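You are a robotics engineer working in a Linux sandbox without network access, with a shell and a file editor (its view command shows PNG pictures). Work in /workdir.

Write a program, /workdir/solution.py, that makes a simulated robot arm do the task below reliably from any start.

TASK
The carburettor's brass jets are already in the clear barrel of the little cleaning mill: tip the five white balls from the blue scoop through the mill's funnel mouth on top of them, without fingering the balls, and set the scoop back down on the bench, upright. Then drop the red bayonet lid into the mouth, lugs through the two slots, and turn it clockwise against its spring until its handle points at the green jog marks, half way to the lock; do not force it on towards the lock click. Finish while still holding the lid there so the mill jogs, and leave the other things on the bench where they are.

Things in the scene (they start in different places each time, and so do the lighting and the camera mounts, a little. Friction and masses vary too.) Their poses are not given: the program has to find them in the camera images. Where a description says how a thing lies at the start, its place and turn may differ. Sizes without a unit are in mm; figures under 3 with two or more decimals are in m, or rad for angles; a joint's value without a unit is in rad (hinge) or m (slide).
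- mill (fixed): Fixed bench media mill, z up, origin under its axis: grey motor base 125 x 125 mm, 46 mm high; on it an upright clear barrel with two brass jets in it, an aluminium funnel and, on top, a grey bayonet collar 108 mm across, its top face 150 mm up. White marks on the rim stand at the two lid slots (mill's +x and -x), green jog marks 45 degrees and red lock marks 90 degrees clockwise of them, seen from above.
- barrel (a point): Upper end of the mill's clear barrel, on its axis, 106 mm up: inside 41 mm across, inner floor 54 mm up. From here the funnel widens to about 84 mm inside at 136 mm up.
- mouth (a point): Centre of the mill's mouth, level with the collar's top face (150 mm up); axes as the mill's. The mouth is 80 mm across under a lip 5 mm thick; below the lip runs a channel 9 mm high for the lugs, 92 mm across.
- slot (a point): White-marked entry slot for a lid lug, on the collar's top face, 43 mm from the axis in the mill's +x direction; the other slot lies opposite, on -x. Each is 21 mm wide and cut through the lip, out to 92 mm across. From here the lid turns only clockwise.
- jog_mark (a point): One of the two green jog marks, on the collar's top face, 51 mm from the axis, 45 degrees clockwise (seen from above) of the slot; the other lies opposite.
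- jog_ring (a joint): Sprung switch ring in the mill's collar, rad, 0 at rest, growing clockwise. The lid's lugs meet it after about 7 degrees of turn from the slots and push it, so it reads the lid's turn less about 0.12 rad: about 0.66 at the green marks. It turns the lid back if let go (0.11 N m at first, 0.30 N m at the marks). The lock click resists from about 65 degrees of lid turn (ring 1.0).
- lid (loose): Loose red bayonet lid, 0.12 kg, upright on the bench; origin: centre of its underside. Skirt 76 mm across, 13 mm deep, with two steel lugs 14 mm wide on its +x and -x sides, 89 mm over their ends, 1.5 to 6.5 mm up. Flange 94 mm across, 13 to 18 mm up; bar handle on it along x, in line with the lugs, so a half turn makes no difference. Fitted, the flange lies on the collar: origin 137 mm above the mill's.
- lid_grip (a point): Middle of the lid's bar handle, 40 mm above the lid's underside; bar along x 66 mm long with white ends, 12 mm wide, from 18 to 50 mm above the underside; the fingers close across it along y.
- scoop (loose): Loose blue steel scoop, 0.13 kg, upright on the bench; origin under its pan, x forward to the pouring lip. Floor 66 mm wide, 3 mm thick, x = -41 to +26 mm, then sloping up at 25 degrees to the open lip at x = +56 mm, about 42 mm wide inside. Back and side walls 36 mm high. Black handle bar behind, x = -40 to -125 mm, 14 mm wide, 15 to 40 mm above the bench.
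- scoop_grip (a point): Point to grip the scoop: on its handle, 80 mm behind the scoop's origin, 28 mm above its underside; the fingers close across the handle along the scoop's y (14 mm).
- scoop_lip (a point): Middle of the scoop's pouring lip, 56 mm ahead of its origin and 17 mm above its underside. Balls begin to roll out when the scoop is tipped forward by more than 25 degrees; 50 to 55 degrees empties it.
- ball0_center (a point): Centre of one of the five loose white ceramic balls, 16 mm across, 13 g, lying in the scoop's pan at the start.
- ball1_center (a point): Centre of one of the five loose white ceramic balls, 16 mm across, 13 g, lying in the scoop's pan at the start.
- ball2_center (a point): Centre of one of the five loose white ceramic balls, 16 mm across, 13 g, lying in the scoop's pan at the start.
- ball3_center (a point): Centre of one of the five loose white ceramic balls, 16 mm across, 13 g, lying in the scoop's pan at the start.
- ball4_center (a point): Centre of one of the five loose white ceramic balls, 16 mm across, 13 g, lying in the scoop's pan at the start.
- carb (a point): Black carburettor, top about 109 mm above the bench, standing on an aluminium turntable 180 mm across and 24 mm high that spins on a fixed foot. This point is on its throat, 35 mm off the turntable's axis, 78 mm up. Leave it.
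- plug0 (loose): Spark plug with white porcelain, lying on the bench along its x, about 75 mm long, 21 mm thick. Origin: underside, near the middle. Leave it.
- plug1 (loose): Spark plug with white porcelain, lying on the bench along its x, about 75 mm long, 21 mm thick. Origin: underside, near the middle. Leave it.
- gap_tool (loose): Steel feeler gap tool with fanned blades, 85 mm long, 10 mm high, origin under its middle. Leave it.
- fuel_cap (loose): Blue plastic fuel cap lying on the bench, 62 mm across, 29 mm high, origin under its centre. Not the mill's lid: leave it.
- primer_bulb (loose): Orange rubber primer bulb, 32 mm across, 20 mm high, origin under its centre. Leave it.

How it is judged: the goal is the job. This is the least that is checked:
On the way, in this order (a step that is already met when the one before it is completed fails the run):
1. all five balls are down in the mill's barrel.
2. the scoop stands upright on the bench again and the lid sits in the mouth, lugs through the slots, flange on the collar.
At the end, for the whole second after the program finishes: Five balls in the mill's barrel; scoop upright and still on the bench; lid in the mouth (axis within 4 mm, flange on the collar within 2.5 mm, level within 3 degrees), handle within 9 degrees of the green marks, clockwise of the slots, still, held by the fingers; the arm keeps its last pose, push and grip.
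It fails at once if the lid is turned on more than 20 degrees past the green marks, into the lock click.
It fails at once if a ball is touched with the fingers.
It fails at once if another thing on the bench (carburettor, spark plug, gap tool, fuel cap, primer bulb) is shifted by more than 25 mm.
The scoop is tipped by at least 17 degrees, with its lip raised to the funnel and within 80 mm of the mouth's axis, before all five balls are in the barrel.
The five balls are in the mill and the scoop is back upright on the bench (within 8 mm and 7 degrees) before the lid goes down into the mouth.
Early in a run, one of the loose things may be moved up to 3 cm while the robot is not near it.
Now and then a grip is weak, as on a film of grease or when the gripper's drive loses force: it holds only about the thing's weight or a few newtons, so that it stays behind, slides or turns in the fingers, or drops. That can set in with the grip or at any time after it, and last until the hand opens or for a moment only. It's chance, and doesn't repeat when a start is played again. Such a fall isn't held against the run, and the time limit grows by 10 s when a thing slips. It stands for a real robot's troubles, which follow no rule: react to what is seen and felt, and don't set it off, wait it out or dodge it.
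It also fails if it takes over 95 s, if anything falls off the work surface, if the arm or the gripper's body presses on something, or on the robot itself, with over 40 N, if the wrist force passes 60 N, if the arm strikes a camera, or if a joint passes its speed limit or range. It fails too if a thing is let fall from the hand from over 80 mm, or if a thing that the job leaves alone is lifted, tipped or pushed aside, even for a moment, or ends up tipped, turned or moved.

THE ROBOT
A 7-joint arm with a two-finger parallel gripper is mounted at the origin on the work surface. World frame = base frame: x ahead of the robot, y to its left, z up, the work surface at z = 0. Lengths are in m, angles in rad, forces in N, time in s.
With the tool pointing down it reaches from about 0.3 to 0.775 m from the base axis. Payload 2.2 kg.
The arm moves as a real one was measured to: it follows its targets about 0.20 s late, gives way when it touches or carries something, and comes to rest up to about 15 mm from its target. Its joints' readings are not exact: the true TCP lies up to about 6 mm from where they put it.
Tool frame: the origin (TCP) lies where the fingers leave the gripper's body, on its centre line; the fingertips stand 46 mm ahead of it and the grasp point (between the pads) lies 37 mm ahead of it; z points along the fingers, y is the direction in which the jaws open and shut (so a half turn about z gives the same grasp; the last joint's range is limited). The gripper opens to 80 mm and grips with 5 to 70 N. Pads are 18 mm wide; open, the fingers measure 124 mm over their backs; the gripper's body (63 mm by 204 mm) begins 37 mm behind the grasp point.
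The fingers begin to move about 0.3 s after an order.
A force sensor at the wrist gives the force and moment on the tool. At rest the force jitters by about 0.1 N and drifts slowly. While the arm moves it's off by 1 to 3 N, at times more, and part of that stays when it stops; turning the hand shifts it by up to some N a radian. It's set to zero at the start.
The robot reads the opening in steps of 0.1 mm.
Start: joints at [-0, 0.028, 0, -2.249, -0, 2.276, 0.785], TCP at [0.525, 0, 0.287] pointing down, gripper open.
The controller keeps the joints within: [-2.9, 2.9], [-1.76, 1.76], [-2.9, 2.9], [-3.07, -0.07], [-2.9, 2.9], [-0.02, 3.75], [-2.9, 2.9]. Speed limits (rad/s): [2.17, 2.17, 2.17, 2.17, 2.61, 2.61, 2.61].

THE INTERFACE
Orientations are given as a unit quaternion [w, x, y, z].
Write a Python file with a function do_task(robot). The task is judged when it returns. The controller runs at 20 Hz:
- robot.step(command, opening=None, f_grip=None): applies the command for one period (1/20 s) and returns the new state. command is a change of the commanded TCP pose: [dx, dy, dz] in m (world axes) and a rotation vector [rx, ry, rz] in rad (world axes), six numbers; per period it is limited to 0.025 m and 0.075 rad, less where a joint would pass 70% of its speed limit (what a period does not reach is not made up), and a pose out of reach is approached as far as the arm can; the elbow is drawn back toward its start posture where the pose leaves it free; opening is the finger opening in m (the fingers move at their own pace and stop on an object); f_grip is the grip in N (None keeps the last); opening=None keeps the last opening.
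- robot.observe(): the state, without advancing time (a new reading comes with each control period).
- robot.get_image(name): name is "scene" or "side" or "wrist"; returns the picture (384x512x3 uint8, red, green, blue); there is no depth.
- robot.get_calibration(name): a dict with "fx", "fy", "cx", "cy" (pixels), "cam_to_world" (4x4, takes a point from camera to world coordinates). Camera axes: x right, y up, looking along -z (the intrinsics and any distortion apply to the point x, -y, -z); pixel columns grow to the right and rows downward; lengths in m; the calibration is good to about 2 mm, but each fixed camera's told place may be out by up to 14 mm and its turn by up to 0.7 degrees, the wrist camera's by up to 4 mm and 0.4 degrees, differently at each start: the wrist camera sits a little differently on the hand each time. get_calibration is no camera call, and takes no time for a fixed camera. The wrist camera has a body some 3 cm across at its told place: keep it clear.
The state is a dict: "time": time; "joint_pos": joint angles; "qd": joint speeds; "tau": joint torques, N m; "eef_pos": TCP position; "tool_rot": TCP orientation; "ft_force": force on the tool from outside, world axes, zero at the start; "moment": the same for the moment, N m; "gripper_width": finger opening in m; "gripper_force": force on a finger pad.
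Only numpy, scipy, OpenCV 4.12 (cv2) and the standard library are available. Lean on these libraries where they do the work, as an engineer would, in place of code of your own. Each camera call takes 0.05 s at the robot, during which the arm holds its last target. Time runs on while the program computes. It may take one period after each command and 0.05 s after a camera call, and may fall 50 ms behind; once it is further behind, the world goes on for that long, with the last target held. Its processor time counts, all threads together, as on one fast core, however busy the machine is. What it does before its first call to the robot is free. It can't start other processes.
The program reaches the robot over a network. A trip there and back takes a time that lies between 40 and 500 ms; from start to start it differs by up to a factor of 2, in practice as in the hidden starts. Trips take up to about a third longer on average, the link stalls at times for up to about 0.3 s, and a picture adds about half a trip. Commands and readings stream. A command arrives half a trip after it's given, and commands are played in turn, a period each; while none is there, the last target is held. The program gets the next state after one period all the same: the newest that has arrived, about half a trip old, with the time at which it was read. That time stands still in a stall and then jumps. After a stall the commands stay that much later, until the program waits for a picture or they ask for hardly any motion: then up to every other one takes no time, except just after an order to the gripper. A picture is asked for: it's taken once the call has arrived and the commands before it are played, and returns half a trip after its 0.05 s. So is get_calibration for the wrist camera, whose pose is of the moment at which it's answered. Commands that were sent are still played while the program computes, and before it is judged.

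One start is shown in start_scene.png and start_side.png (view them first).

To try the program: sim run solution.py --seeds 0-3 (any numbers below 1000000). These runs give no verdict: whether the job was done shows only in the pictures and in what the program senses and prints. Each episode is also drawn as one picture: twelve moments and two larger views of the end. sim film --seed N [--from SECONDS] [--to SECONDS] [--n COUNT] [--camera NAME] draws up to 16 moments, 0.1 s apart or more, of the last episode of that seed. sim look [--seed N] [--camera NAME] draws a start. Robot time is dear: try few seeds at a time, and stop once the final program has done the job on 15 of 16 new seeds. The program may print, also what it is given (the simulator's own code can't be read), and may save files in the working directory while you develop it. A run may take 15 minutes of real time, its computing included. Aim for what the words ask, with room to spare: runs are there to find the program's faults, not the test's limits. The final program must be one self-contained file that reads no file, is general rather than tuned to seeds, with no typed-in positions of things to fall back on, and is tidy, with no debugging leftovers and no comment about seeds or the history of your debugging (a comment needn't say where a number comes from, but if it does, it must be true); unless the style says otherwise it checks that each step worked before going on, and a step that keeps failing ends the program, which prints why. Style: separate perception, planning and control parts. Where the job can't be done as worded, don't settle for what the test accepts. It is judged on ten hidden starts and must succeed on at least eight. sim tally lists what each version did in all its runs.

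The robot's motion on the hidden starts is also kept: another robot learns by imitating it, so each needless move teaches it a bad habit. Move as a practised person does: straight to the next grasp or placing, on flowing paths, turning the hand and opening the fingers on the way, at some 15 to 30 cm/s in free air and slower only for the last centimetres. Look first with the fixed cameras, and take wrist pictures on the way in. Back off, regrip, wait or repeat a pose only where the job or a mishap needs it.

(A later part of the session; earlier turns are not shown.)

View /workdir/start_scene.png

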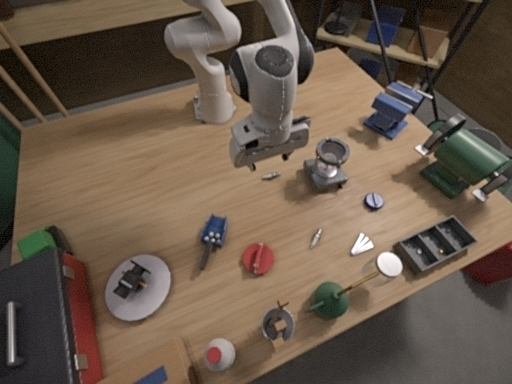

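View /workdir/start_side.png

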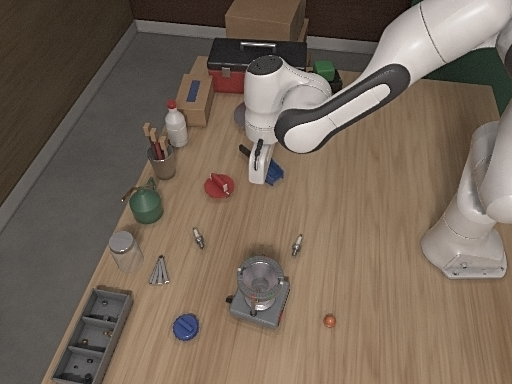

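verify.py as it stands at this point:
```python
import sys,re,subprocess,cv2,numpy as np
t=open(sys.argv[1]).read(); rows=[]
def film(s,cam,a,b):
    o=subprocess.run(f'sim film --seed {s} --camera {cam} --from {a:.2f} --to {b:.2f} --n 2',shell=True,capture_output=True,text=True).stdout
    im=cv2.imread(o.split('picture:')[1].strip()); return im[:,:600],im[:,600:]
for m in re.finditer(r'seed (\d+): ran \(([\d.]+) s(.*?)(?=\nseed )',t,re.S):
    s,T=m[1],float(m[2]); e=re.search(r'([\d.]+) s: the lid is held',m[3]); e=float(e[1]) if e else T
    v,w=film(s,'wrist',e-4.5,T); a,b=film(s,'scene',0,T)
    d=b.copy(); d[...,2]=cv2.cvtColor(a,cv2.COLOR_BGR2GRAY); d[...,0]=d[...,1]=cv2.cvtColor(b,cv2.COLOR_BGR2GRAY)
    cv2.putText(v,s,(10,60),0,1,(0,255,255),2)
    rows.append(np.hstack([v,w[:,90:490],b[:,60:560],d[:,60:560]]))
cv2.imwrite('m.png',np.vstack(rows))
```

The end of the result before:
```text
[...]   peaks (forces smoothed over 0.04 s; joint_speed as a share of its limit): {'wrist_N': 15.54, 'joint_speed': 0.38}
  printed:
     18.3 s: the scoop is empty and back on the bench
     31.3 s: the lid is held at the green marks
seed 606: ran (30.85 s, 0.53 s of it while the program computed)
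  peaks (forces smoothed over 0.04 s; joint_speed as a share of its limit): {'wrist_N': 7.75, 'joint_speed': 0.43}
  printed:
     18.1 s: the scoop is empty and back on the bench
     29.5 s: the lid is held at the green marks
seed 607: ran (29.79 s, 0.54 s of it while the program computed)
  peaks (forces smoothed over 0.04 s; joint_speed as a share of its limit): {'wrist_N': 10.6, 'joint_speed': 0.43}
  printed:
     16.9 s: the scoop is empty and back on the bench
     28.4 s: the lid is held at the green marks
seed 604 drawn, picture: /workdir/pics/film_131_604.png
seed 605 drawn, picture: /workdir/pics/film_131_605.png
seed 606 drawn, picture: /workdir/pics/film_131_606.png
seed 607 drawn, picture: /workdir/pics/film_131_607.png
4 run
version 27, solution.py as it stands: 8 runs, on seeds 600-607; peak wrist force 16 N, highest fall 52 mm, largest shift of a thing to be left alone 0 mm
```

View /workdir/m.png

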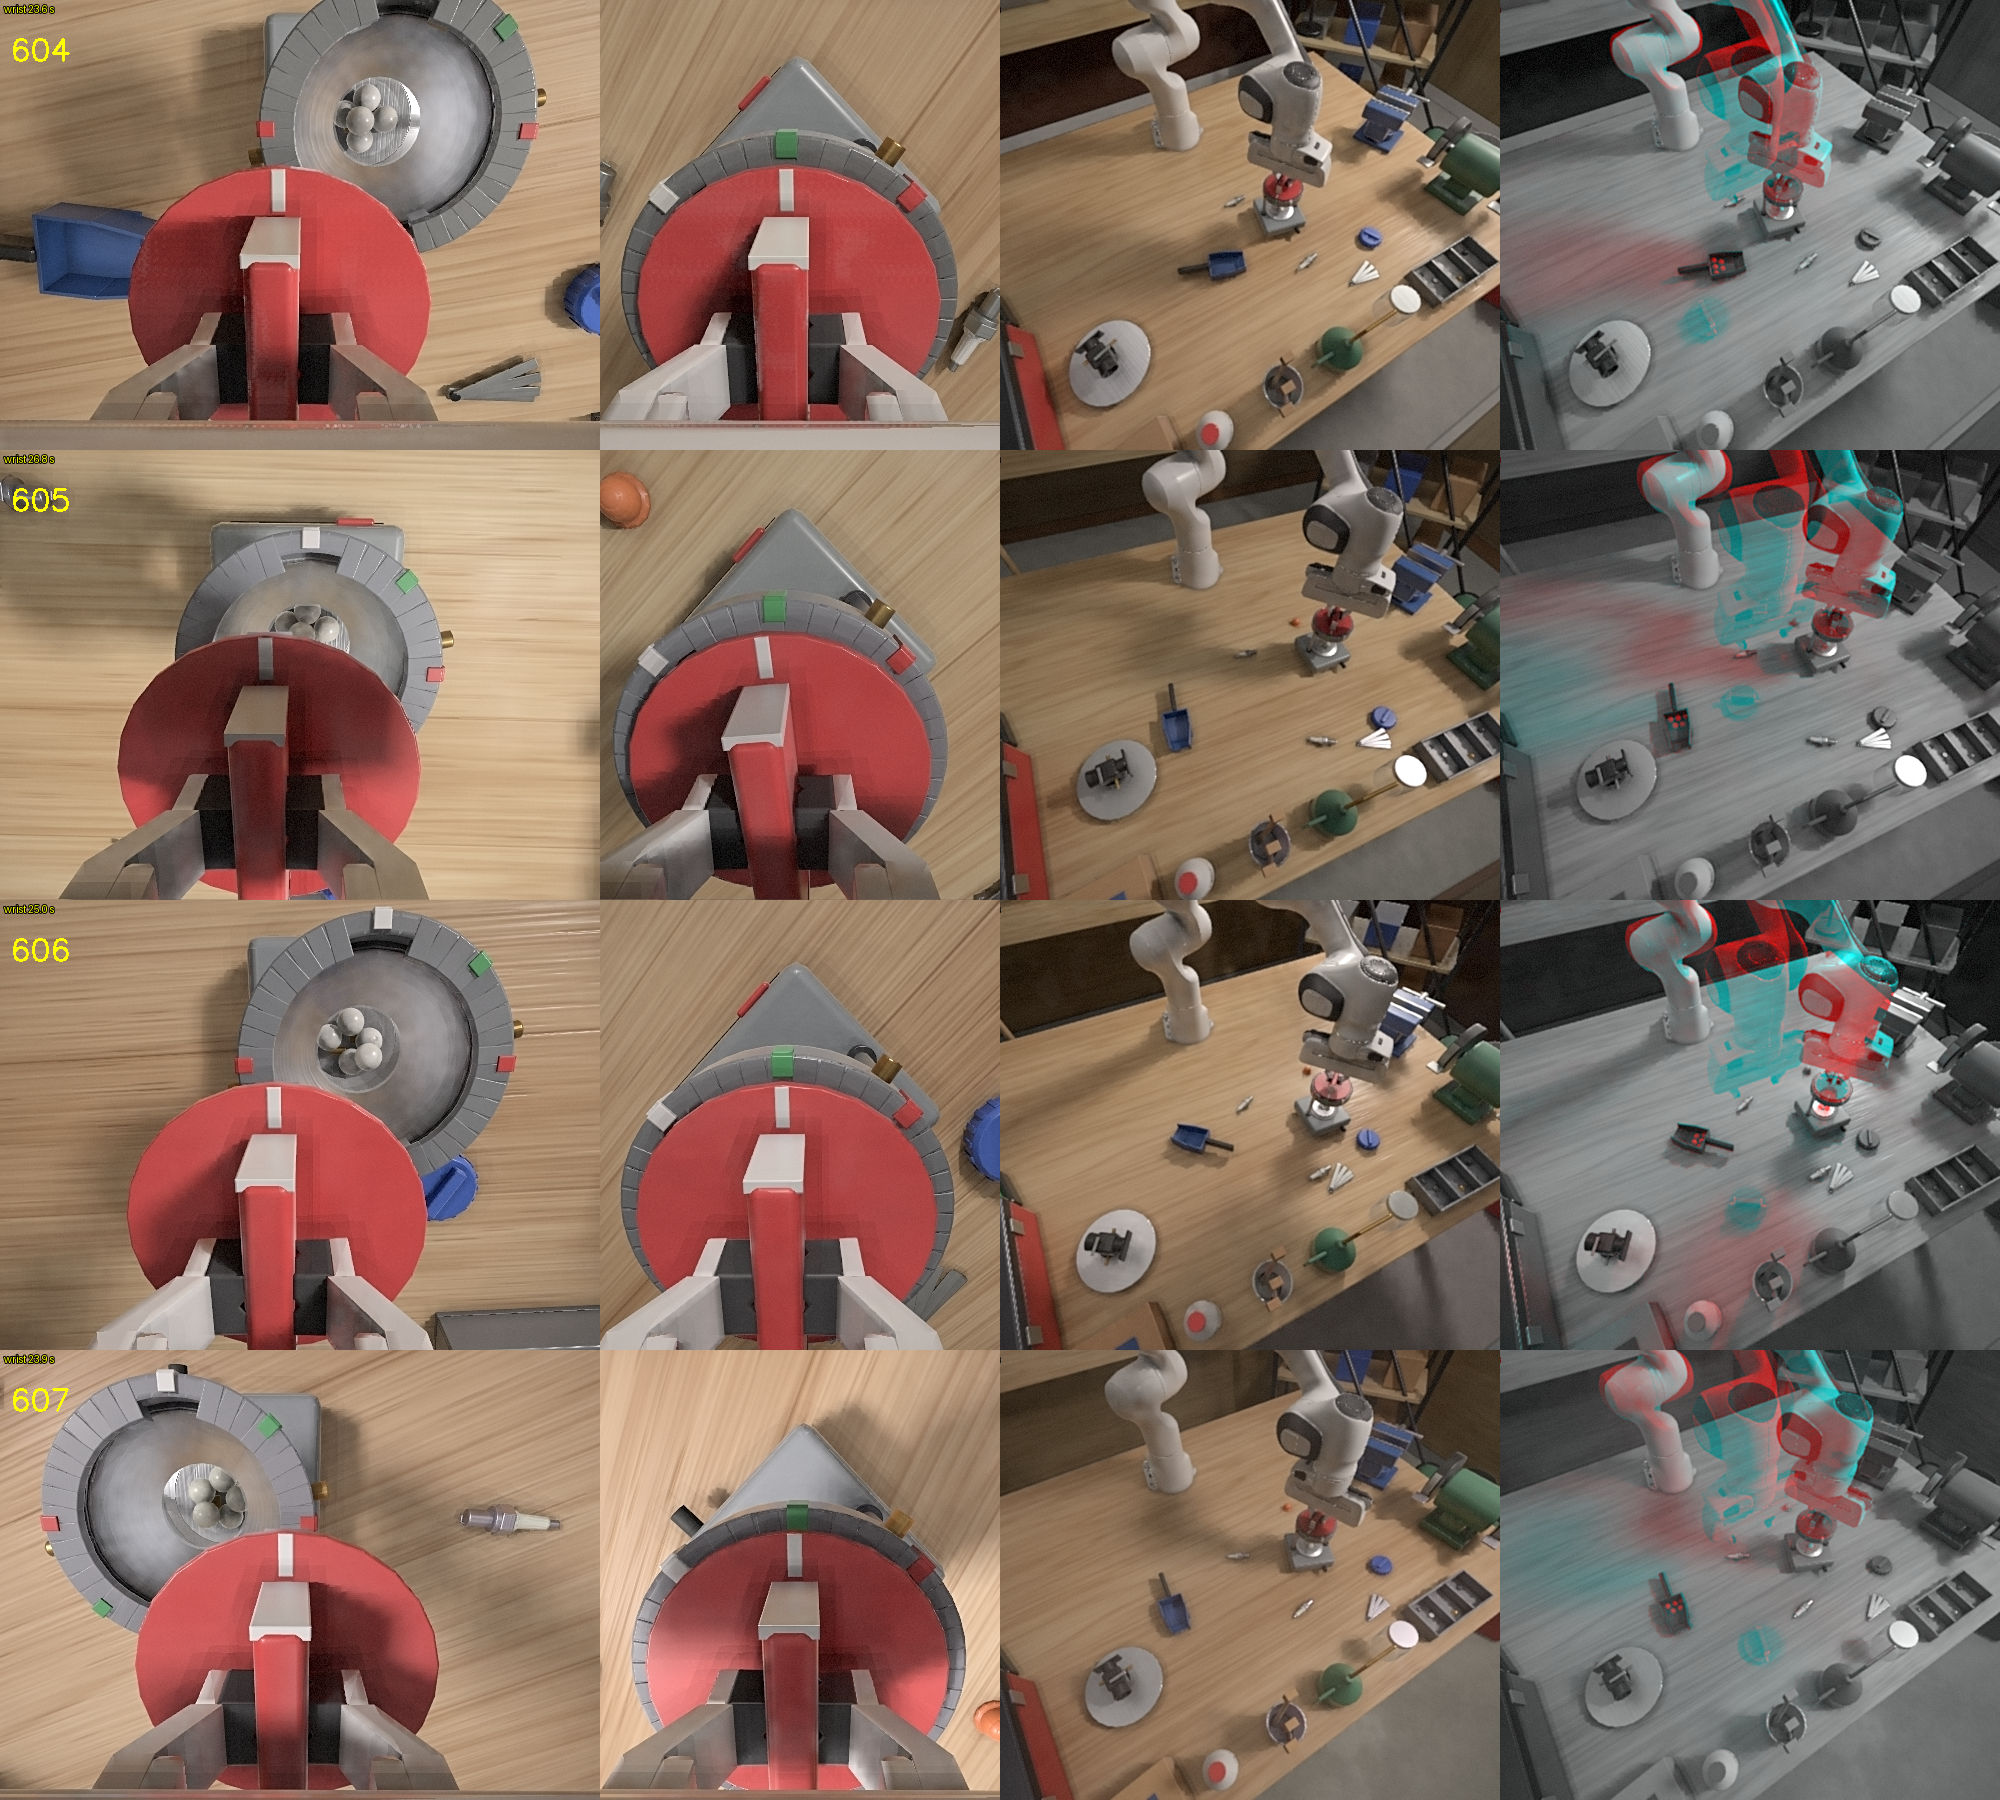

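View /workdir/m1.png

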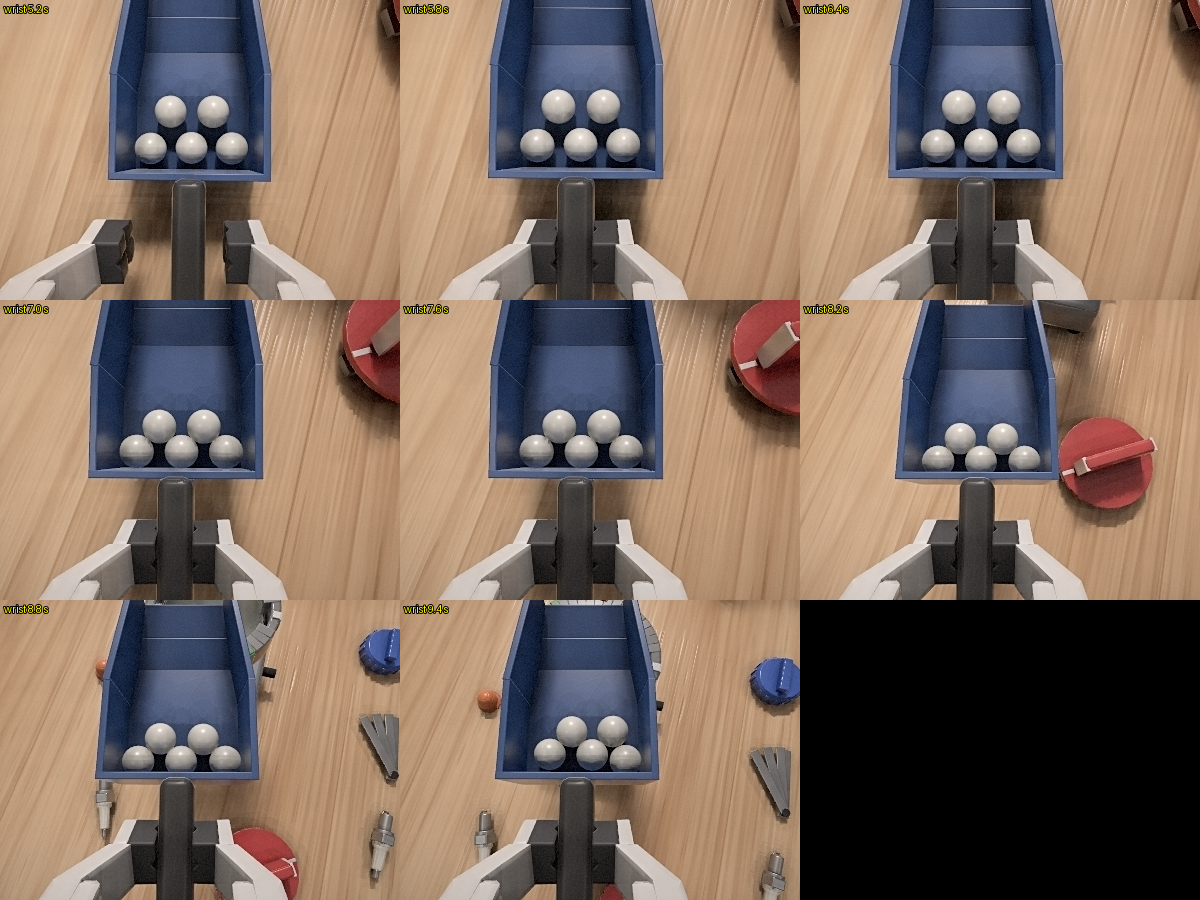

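```bash
cd /workdir && cp $(sim film --seed 605 --camera wrist --from 27.5 --to 32.7 --n 16 | cut -d' ' -f2) m1.png; cp $(sim film --seed 605 --camera wrist --from 31.5 --to 32.7 --n 2 | cut -d' ' -f2) m2.png
```

View /workdir/m1.png

View /workdir/m2.png

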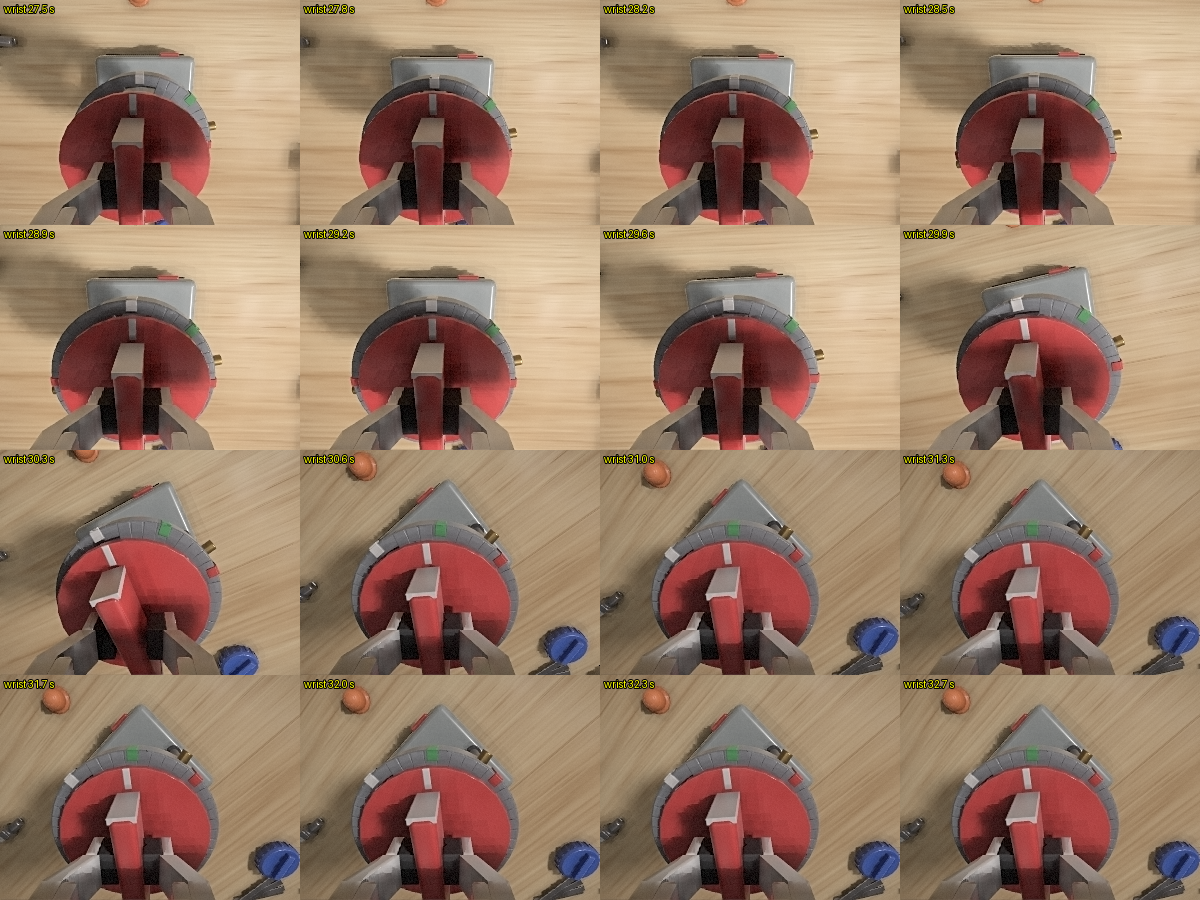

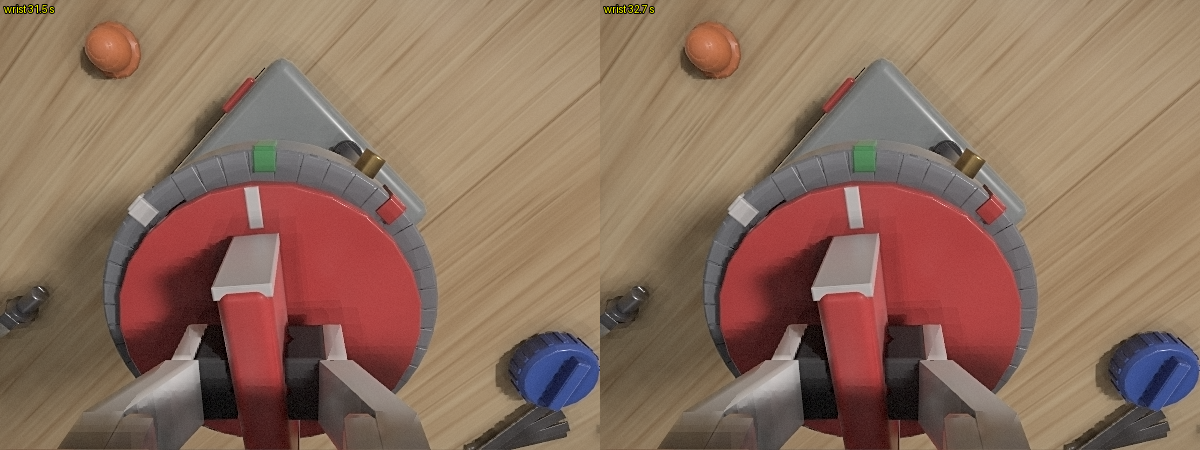

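```bash
cd /workdir && sim run solution.py --seeds 608-611 | tee h3.log; sim tally | tail -1; python3 verify.py h3.log
```

View /workdir/m.png

```text
seed 608: ran (30.62 s, 0.46 s of it while the program computed)
  peaks (forces smoothed over 0.04 s; joint_speed as a share of its limit): {'wrist_N': 4.55, 'joint_speed': 0.44}
  printed:
     18.5 s: the scoop is empty and back on the bench
     29.2 s: the lid is held at the green marks
seed 609: ran (29.71 s, 0.47 s of it while the program computed)
  peaks (forces smoothed over 0.04 s; joint_speed as a share of its limit): {'wrist_N': 7.55, 'joint_speed': 0.51}
  printed:
     17.1 s: the scoop is empty and back on the bench
     28.2 s: the lid is held at the green marks
seed 610: ran (30.62 s, 0.45 s of it while the program computed)
  peaks (forces smoothed over 0.04 s; joint_speed as a share of its limit): {'wrist_N': 10.22, 'joint_speed': 0.46}
  printed:
     18.0 s: the scoop is empty and back on the bench
     29.3 s: the lid is held at the green marks
seed 611: ran (31.3 s, 0.42 s of it while the program computed)
  peaks (forces smoothed over 0.04 s; joint_speed as a share of its limit): {'wrist_N': 7.14, 'joint_speed': 0.47}
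  printed:
     18.0 s: the scoop is empty and back on the bench
     29.9 s: the lid is held at the green marks
seed 608 drawn, picture: /workdir/pics/film_135_608.png
seed 609 drawn, picture: /workdir/pics/film_135_609.png
seed 610 drawn, picture: /workdir/pics/film_135_610.png
seed 611 drawn, picture: /workdir/pics/film_135_611.png
4 run
version 27, solution.py as it stands: 12 runs, on seeds 600-611; peak wrist force 16 N, highest fall 60 mm, largest shift of a thing to be left alone 0 mm
```

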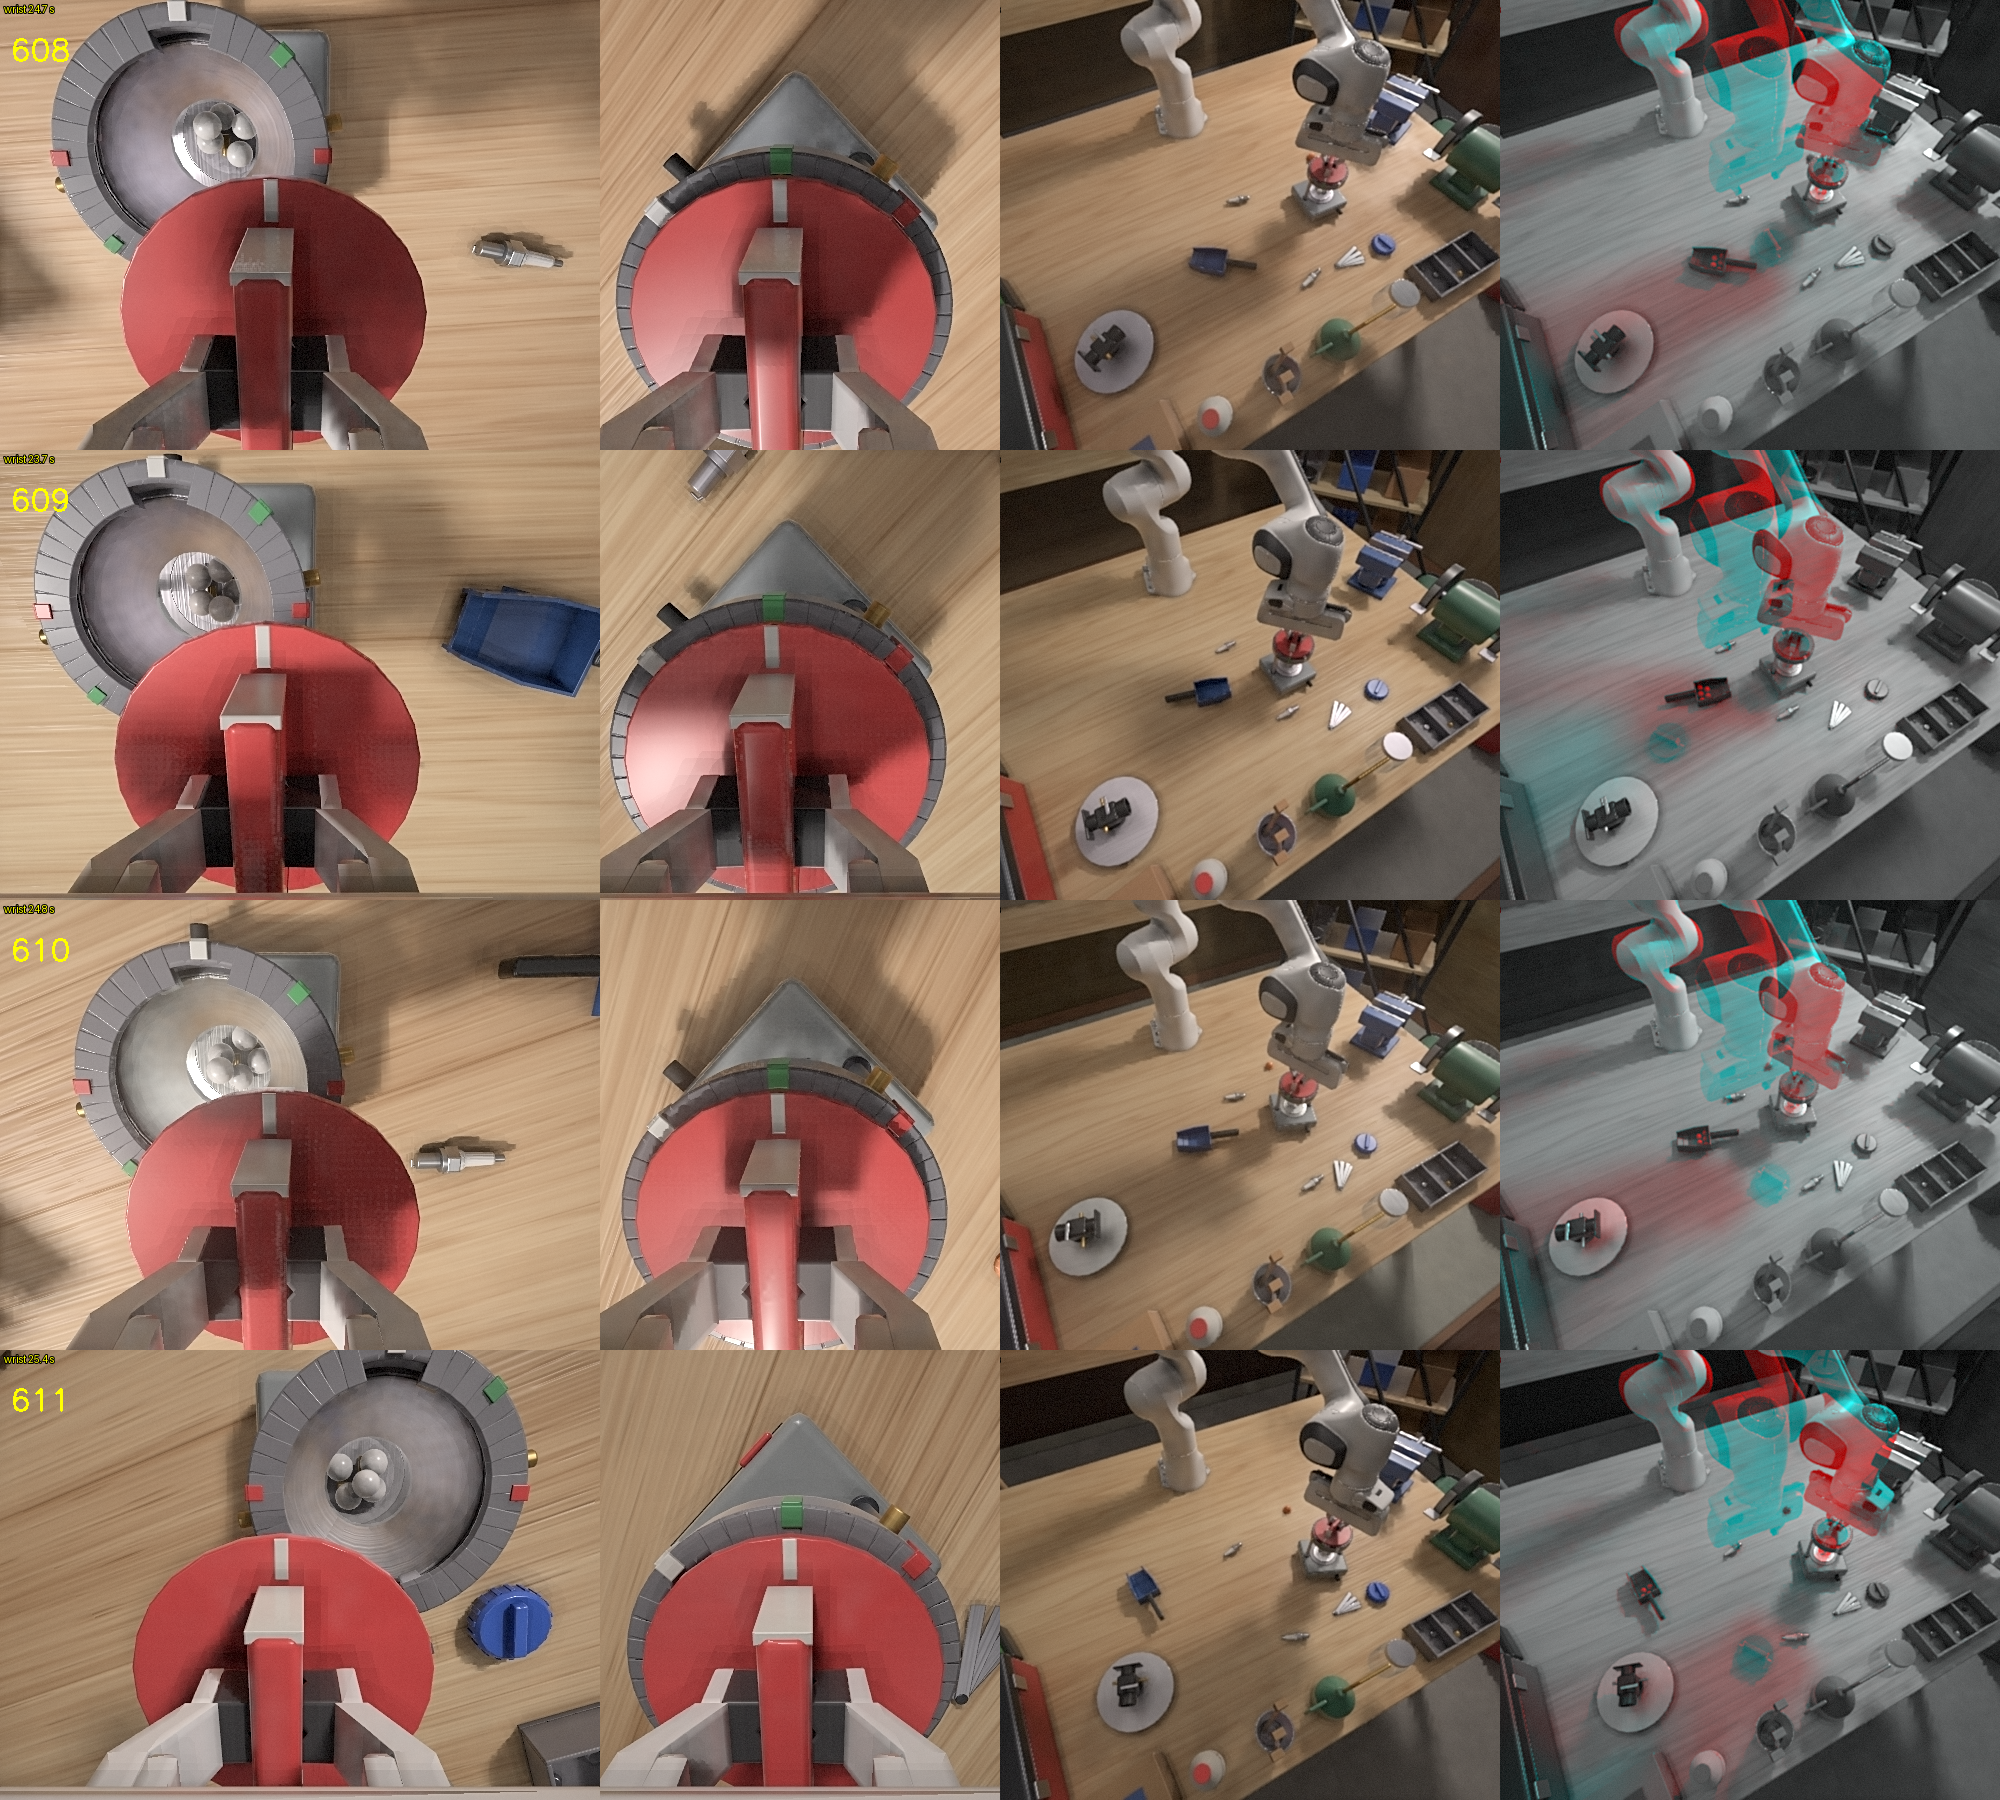

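```bash
cd /workdir && sim run solution.py --seeds 612-615 | tee h4.log; sim tally | tail -6; python3 verify.py h4.log; cp m.png m1.png; python3 - <<'P'
import re,subprocess,cv2,numpy as np
ims=[]
for fn in ('h1.log','h2.log','h3.log','h4.log'):
  for m in re.finditer(r'seed (\d+): ran \(([\d.]+) s(.*?)(?=\nseed )',open(fn).read(),re.S):
    s=m[1]; e=re.search(r'([\d.]+) s: the lid is held',m[3]); e=(float(e[1]) if e else float(m[2]))-(.9 if s=='605' else 0)
    o=subprocess.run(f'sim film --seed {s} --camera wrist --from {e-4.6:.2f} --to {e-4.4:.2f} --n 2',shell=True,capture_output=True,text=True).stdout
    b=cv2.imread(o.split('picture:')[1].strip())[:,:600]
    g=b.astype(int); gm=(g[...,1]-np.maximum(g[...,0],g[...,2])>25)[:120,200:]; x=200+np.median(np.nonzero(gm)[1]); cx=215 if x<380 else 358
    p=cv2.resize(b[70:200,cx-65:cx+65],(440,440),interpolation=cv2.INTER_CUBIC); p=cv2.normalize(p,None,0,255,cv2.NORM_MINMAX); cv2.putText(p,s,(3,22),0,.8,(0,255,255),2); ims.append(p)
cv2.imwrite('m.png',np.vstack([np.hstack(ims[i:i+4]) for i in range(0,len(ims),4)]))
P
md5sum solution.py
```

View /workdir/m1.png

View /workdir/m.png

```text
seed 612: ran (27.9 s, 0.46 s of it while the program computed)
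  peaks (forces smoothed over 0.04 s; joint_speed as a share of its limit): {'wrist_N': 7.81, 'joint_speed': 0.34}
  printed:
     15.1 s: the scoop is empty and back on the bench
     26.6 s: the lid is held at the green marks
seed 613: ran (30.48 s, 0.48 s of it while the program computed)
  peaks (forces smoothed over 0.04 s; joint_speed as a share of its limit): {'wrist_N': 8.89, 'joint_speed': 0.51}
  printed:
     17.6 s: the scoop is empty and back on the bench
     29.1 s: the lid is held at the green marks
seed 614: ran (28.58 s, 0.47 s of it while the program computed)
  peaks (forces smoothed over 0.04 s; joint_speed as a share of its limit): {'wrist_N': 8.63, 'joint_speed': 0.53}
  printed:
     16.3 s: the scoop is empty and back on the bench
     27.2 s: the lid is held at the green marks
seed 615: ran (29.91 s, 0.59 s of it while the program computed)
  peaks (forces smoothed over 0.04 s; joint_speed as a share of its limit): {'wrist_N': 7.41, 'joint_speed': 0.5}
  printed:
     17.6 s: the scoop is empty and back on the bench
     28.5 s: the lid is held at the green marks
seed 612 drawn, picture: /workdir/pics/film_139_612.png
seed 613 drawn, picture: /workdir/pics/film_139_613.png
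seed 614 drawn, picture: /workdir/pics/film_139_614.png
seed 615 drawn, picture: /workdir/pics/film_139_615.png
4 run
version 22, solution.py: 16 runs, on seeds 400-415; peak wrist force 11 N, highest fall 96 mm, largest shift of a thing to be left alone 0 mm
version 23, solution.py: 8 runs, on seeds 500-507; peak wrist force 14 N, highest fall 58 mm, largest shift of a thing to be left alone 0 mm
version 24, dev.py: 4 runs, on seeds 500-501,504-505; peak wrist force 13 N, highest fall 0 mm, largest shift of a thing to be left alone 0 mm
version 25, dev.py: 4 runs, on seeds 500-501,504-505; peak wrist force 10 N, highest fall 0 mm, largest shift of a thing to be left alone 0 mm
version 26, dev.py: 3 runs, on seeds 208,500,504; peak wrist force 8 N, highest fall 0 mm, largest shift of a thing to be left alone 0 mm
version 27, solution.py as it stands: 16 runs, on seeds 600-615; peak wrist force 16 N, highest fall 60 mm, largest shift of a thing to be left alone 0 mm
baf998ab2b4e394ffe652543c165148c  solution.py
```

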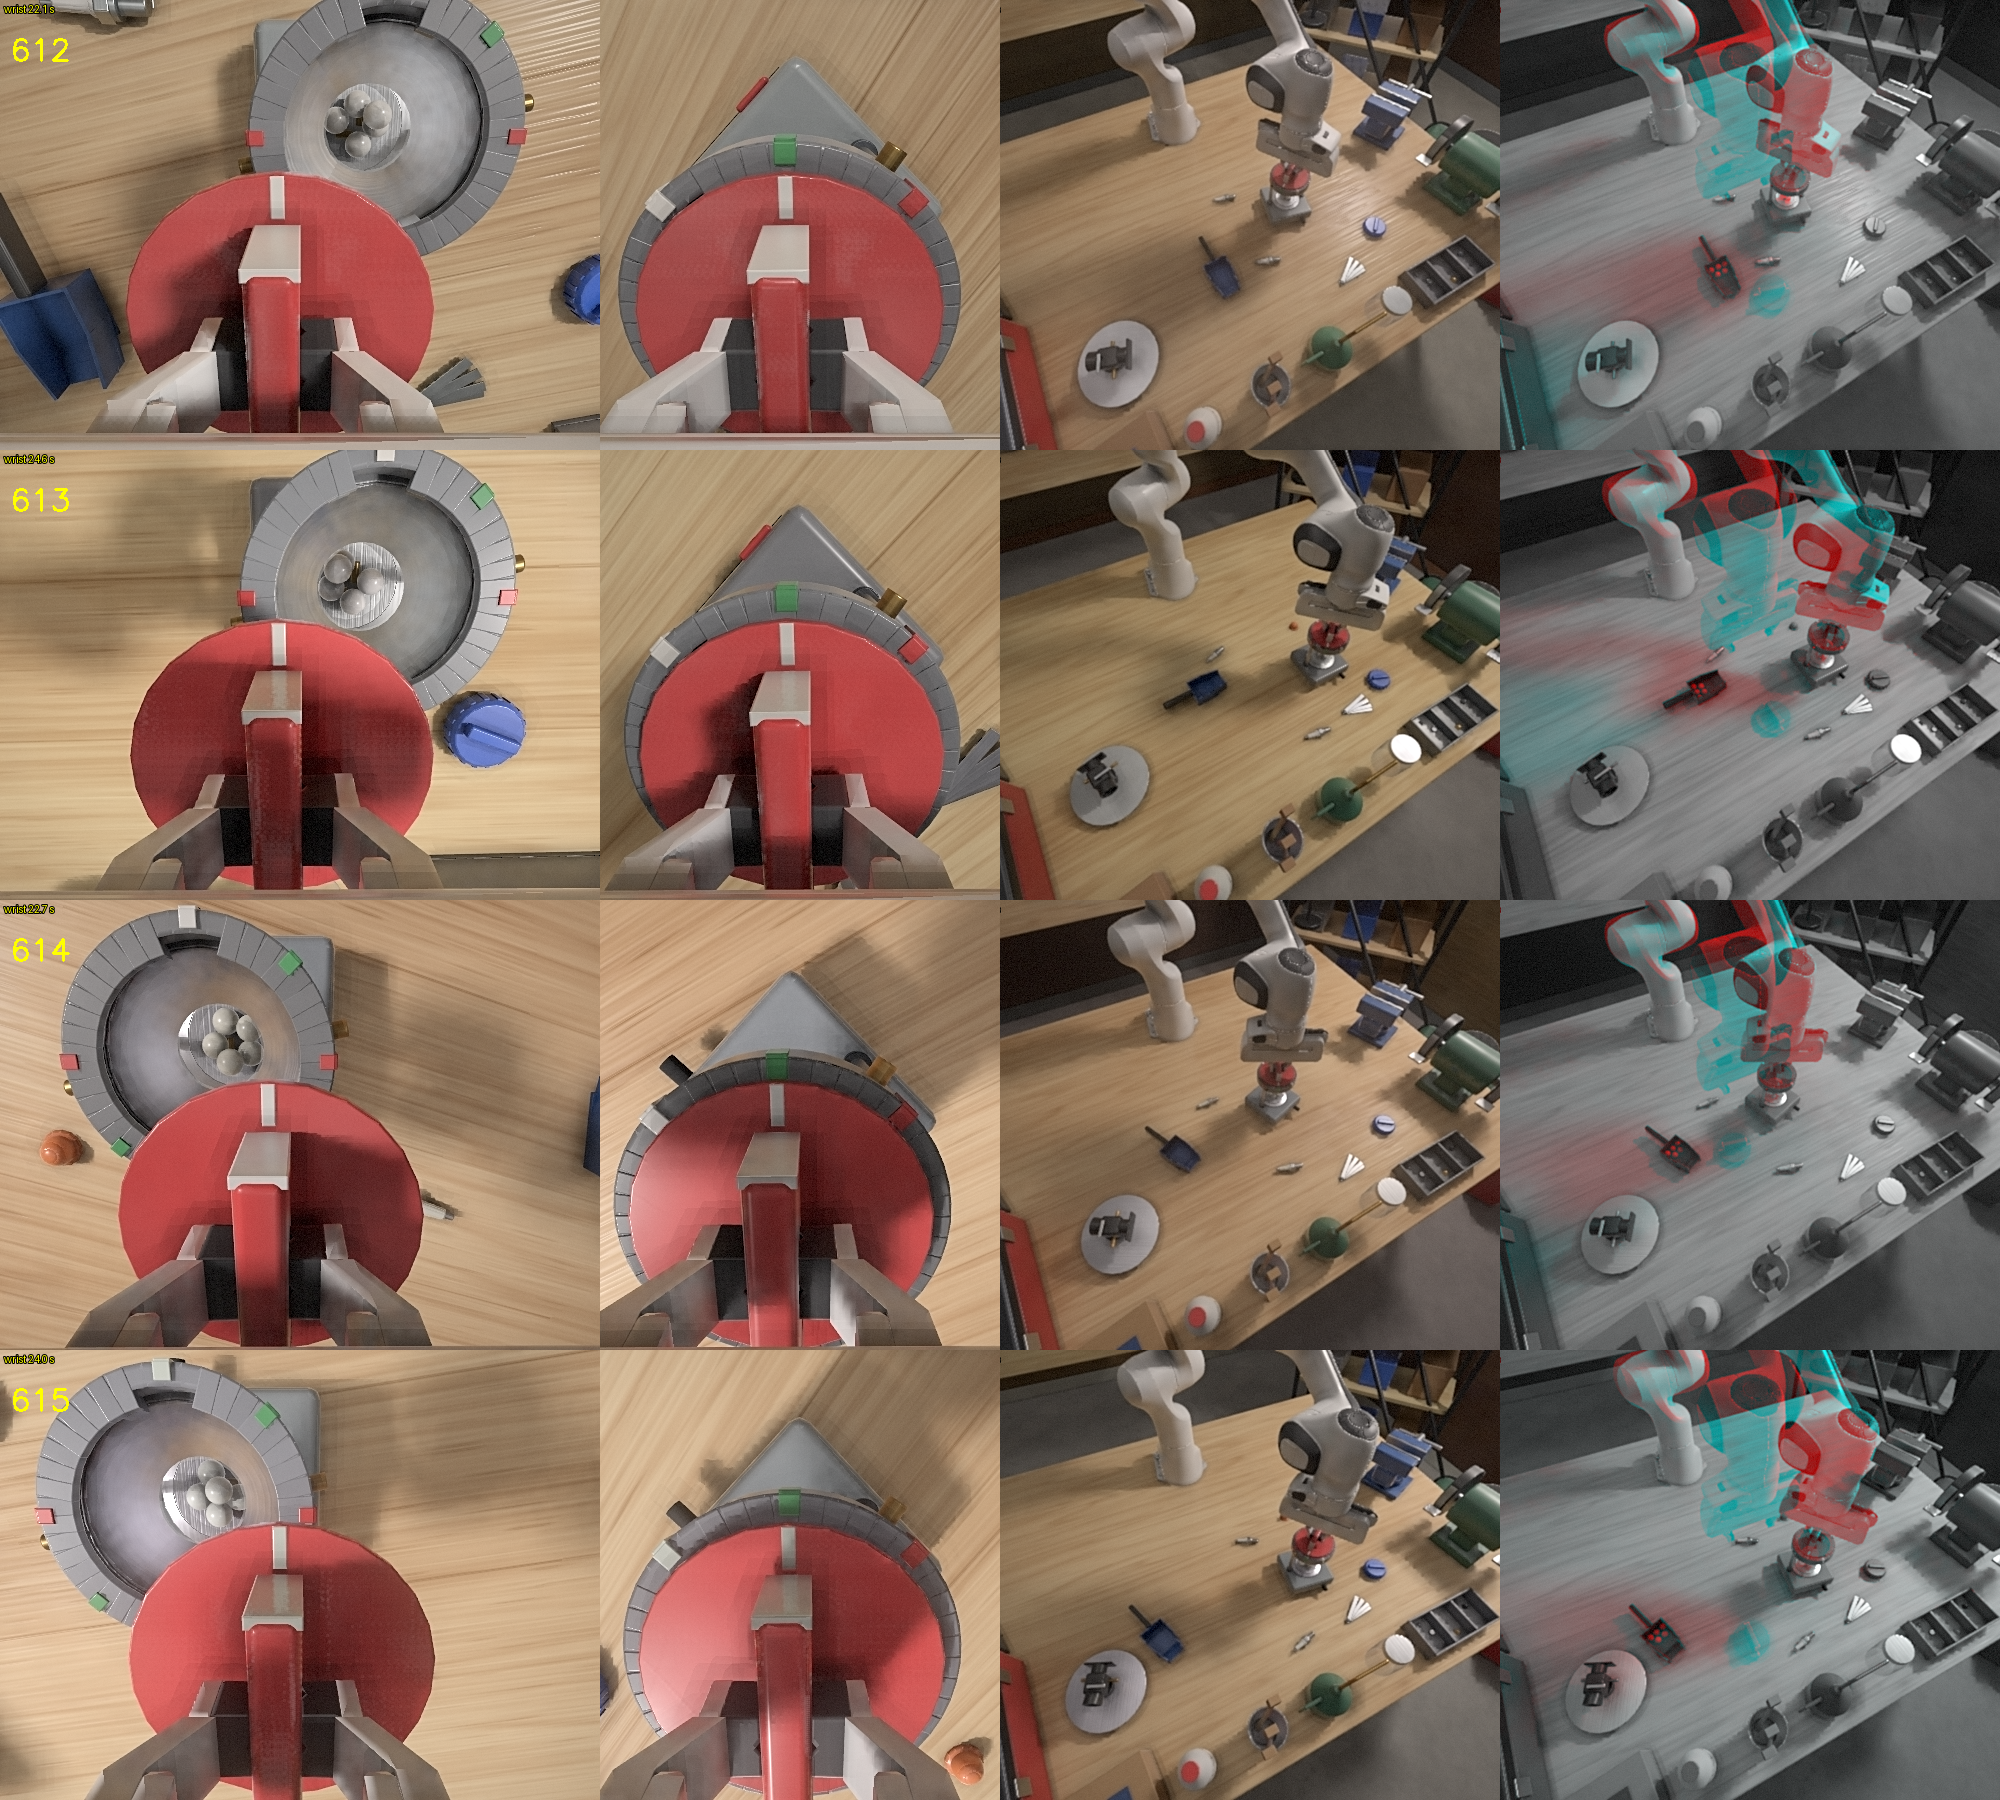

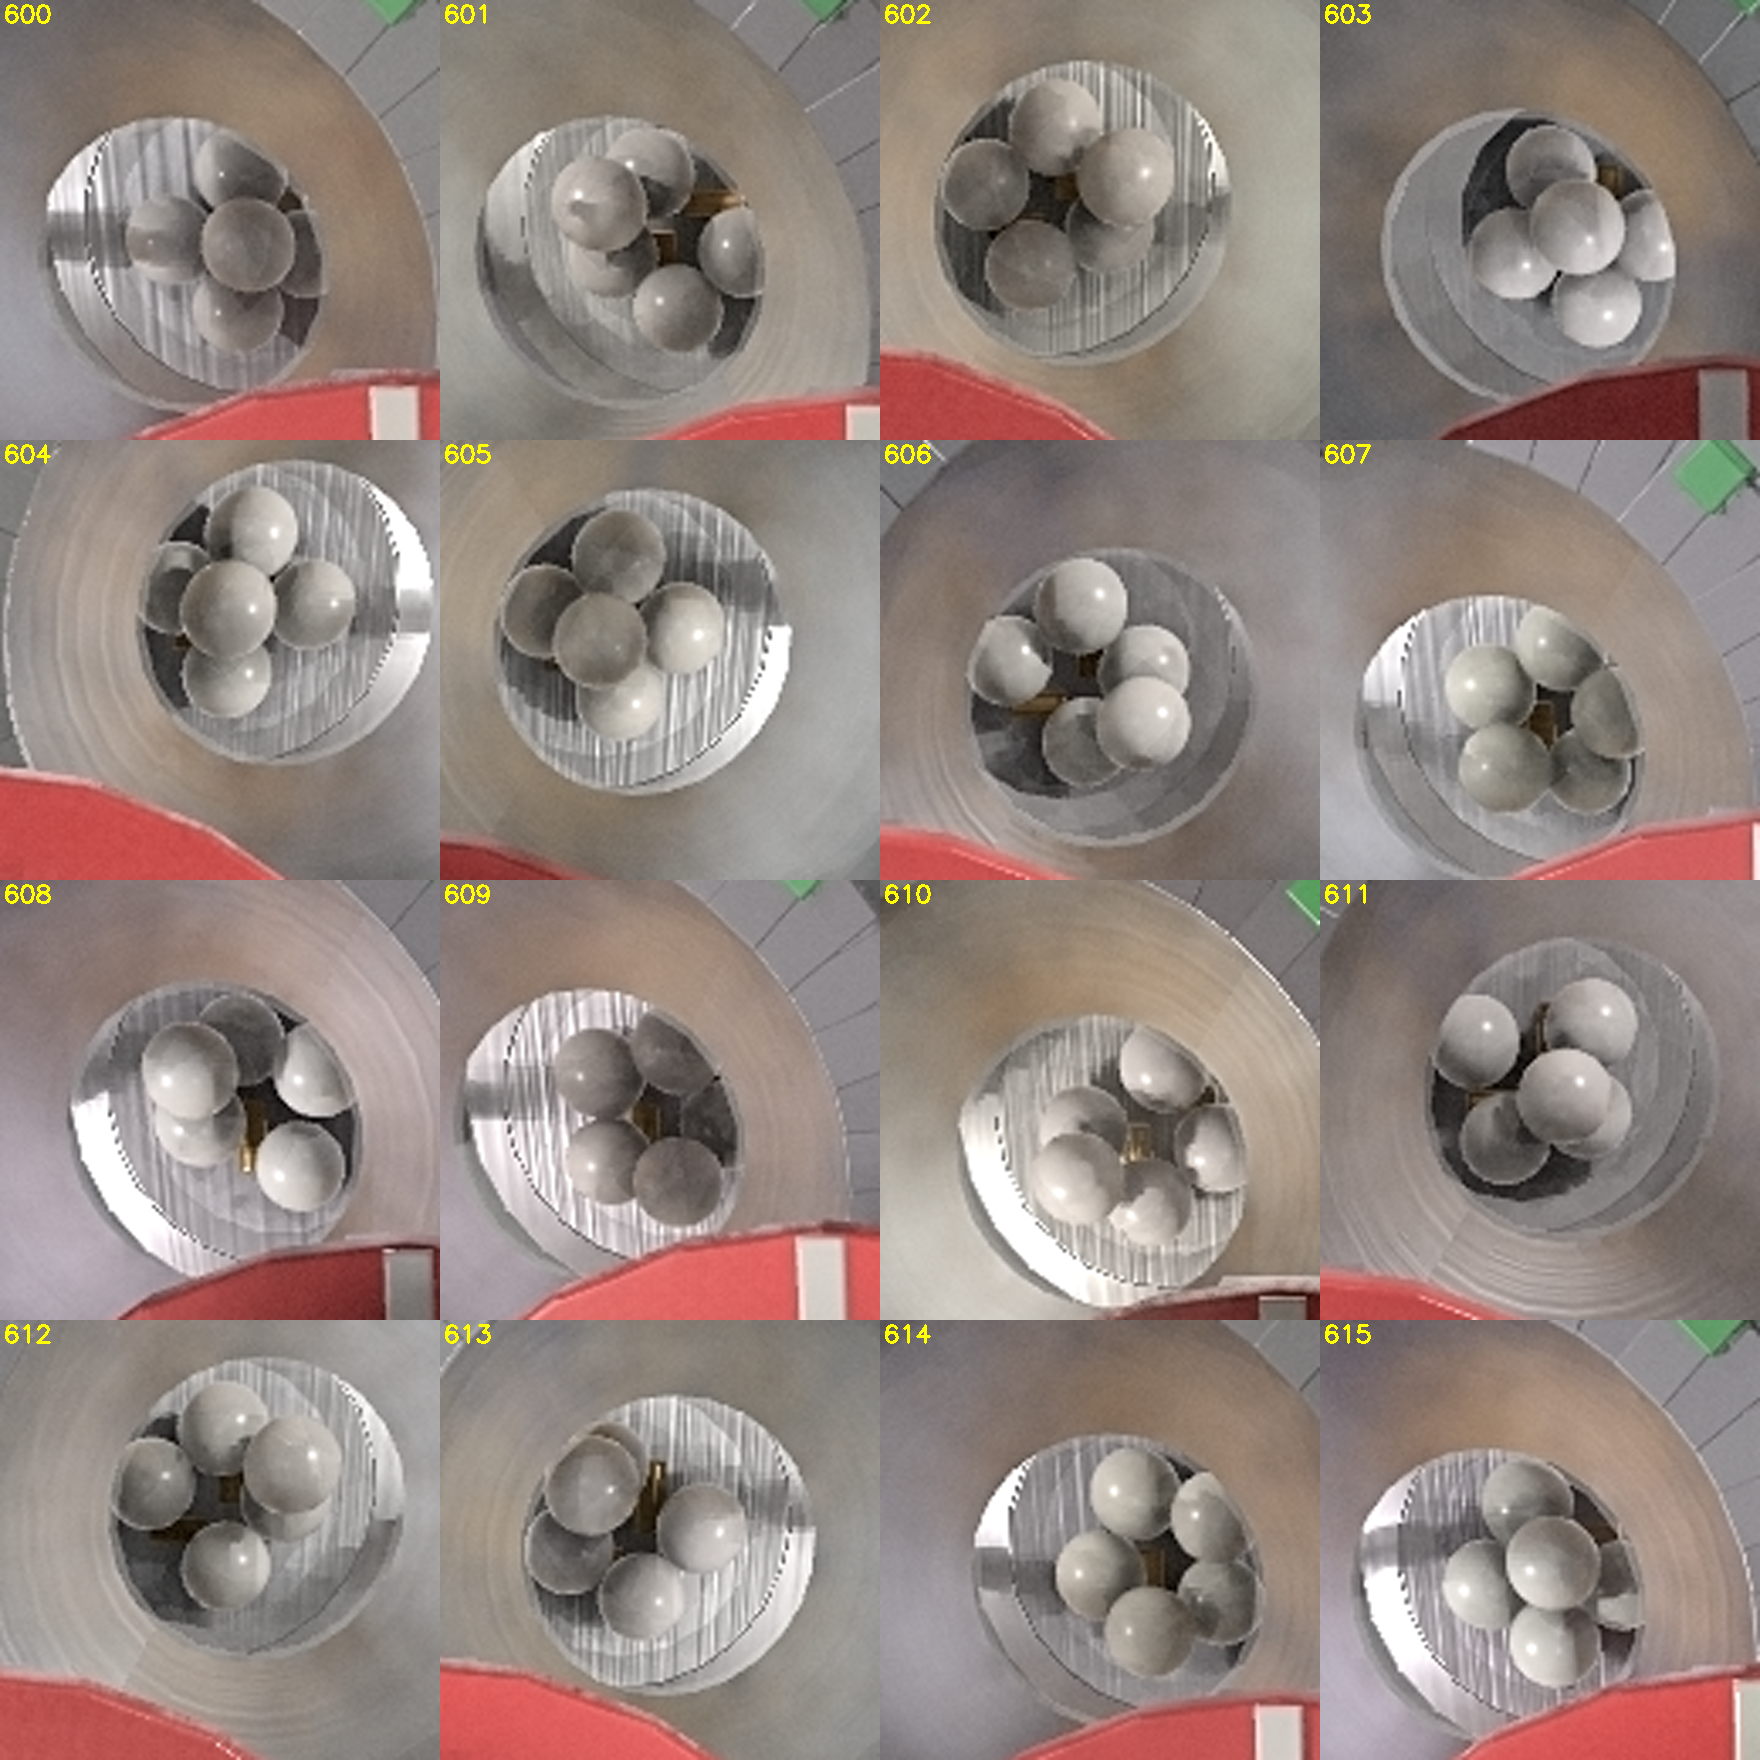

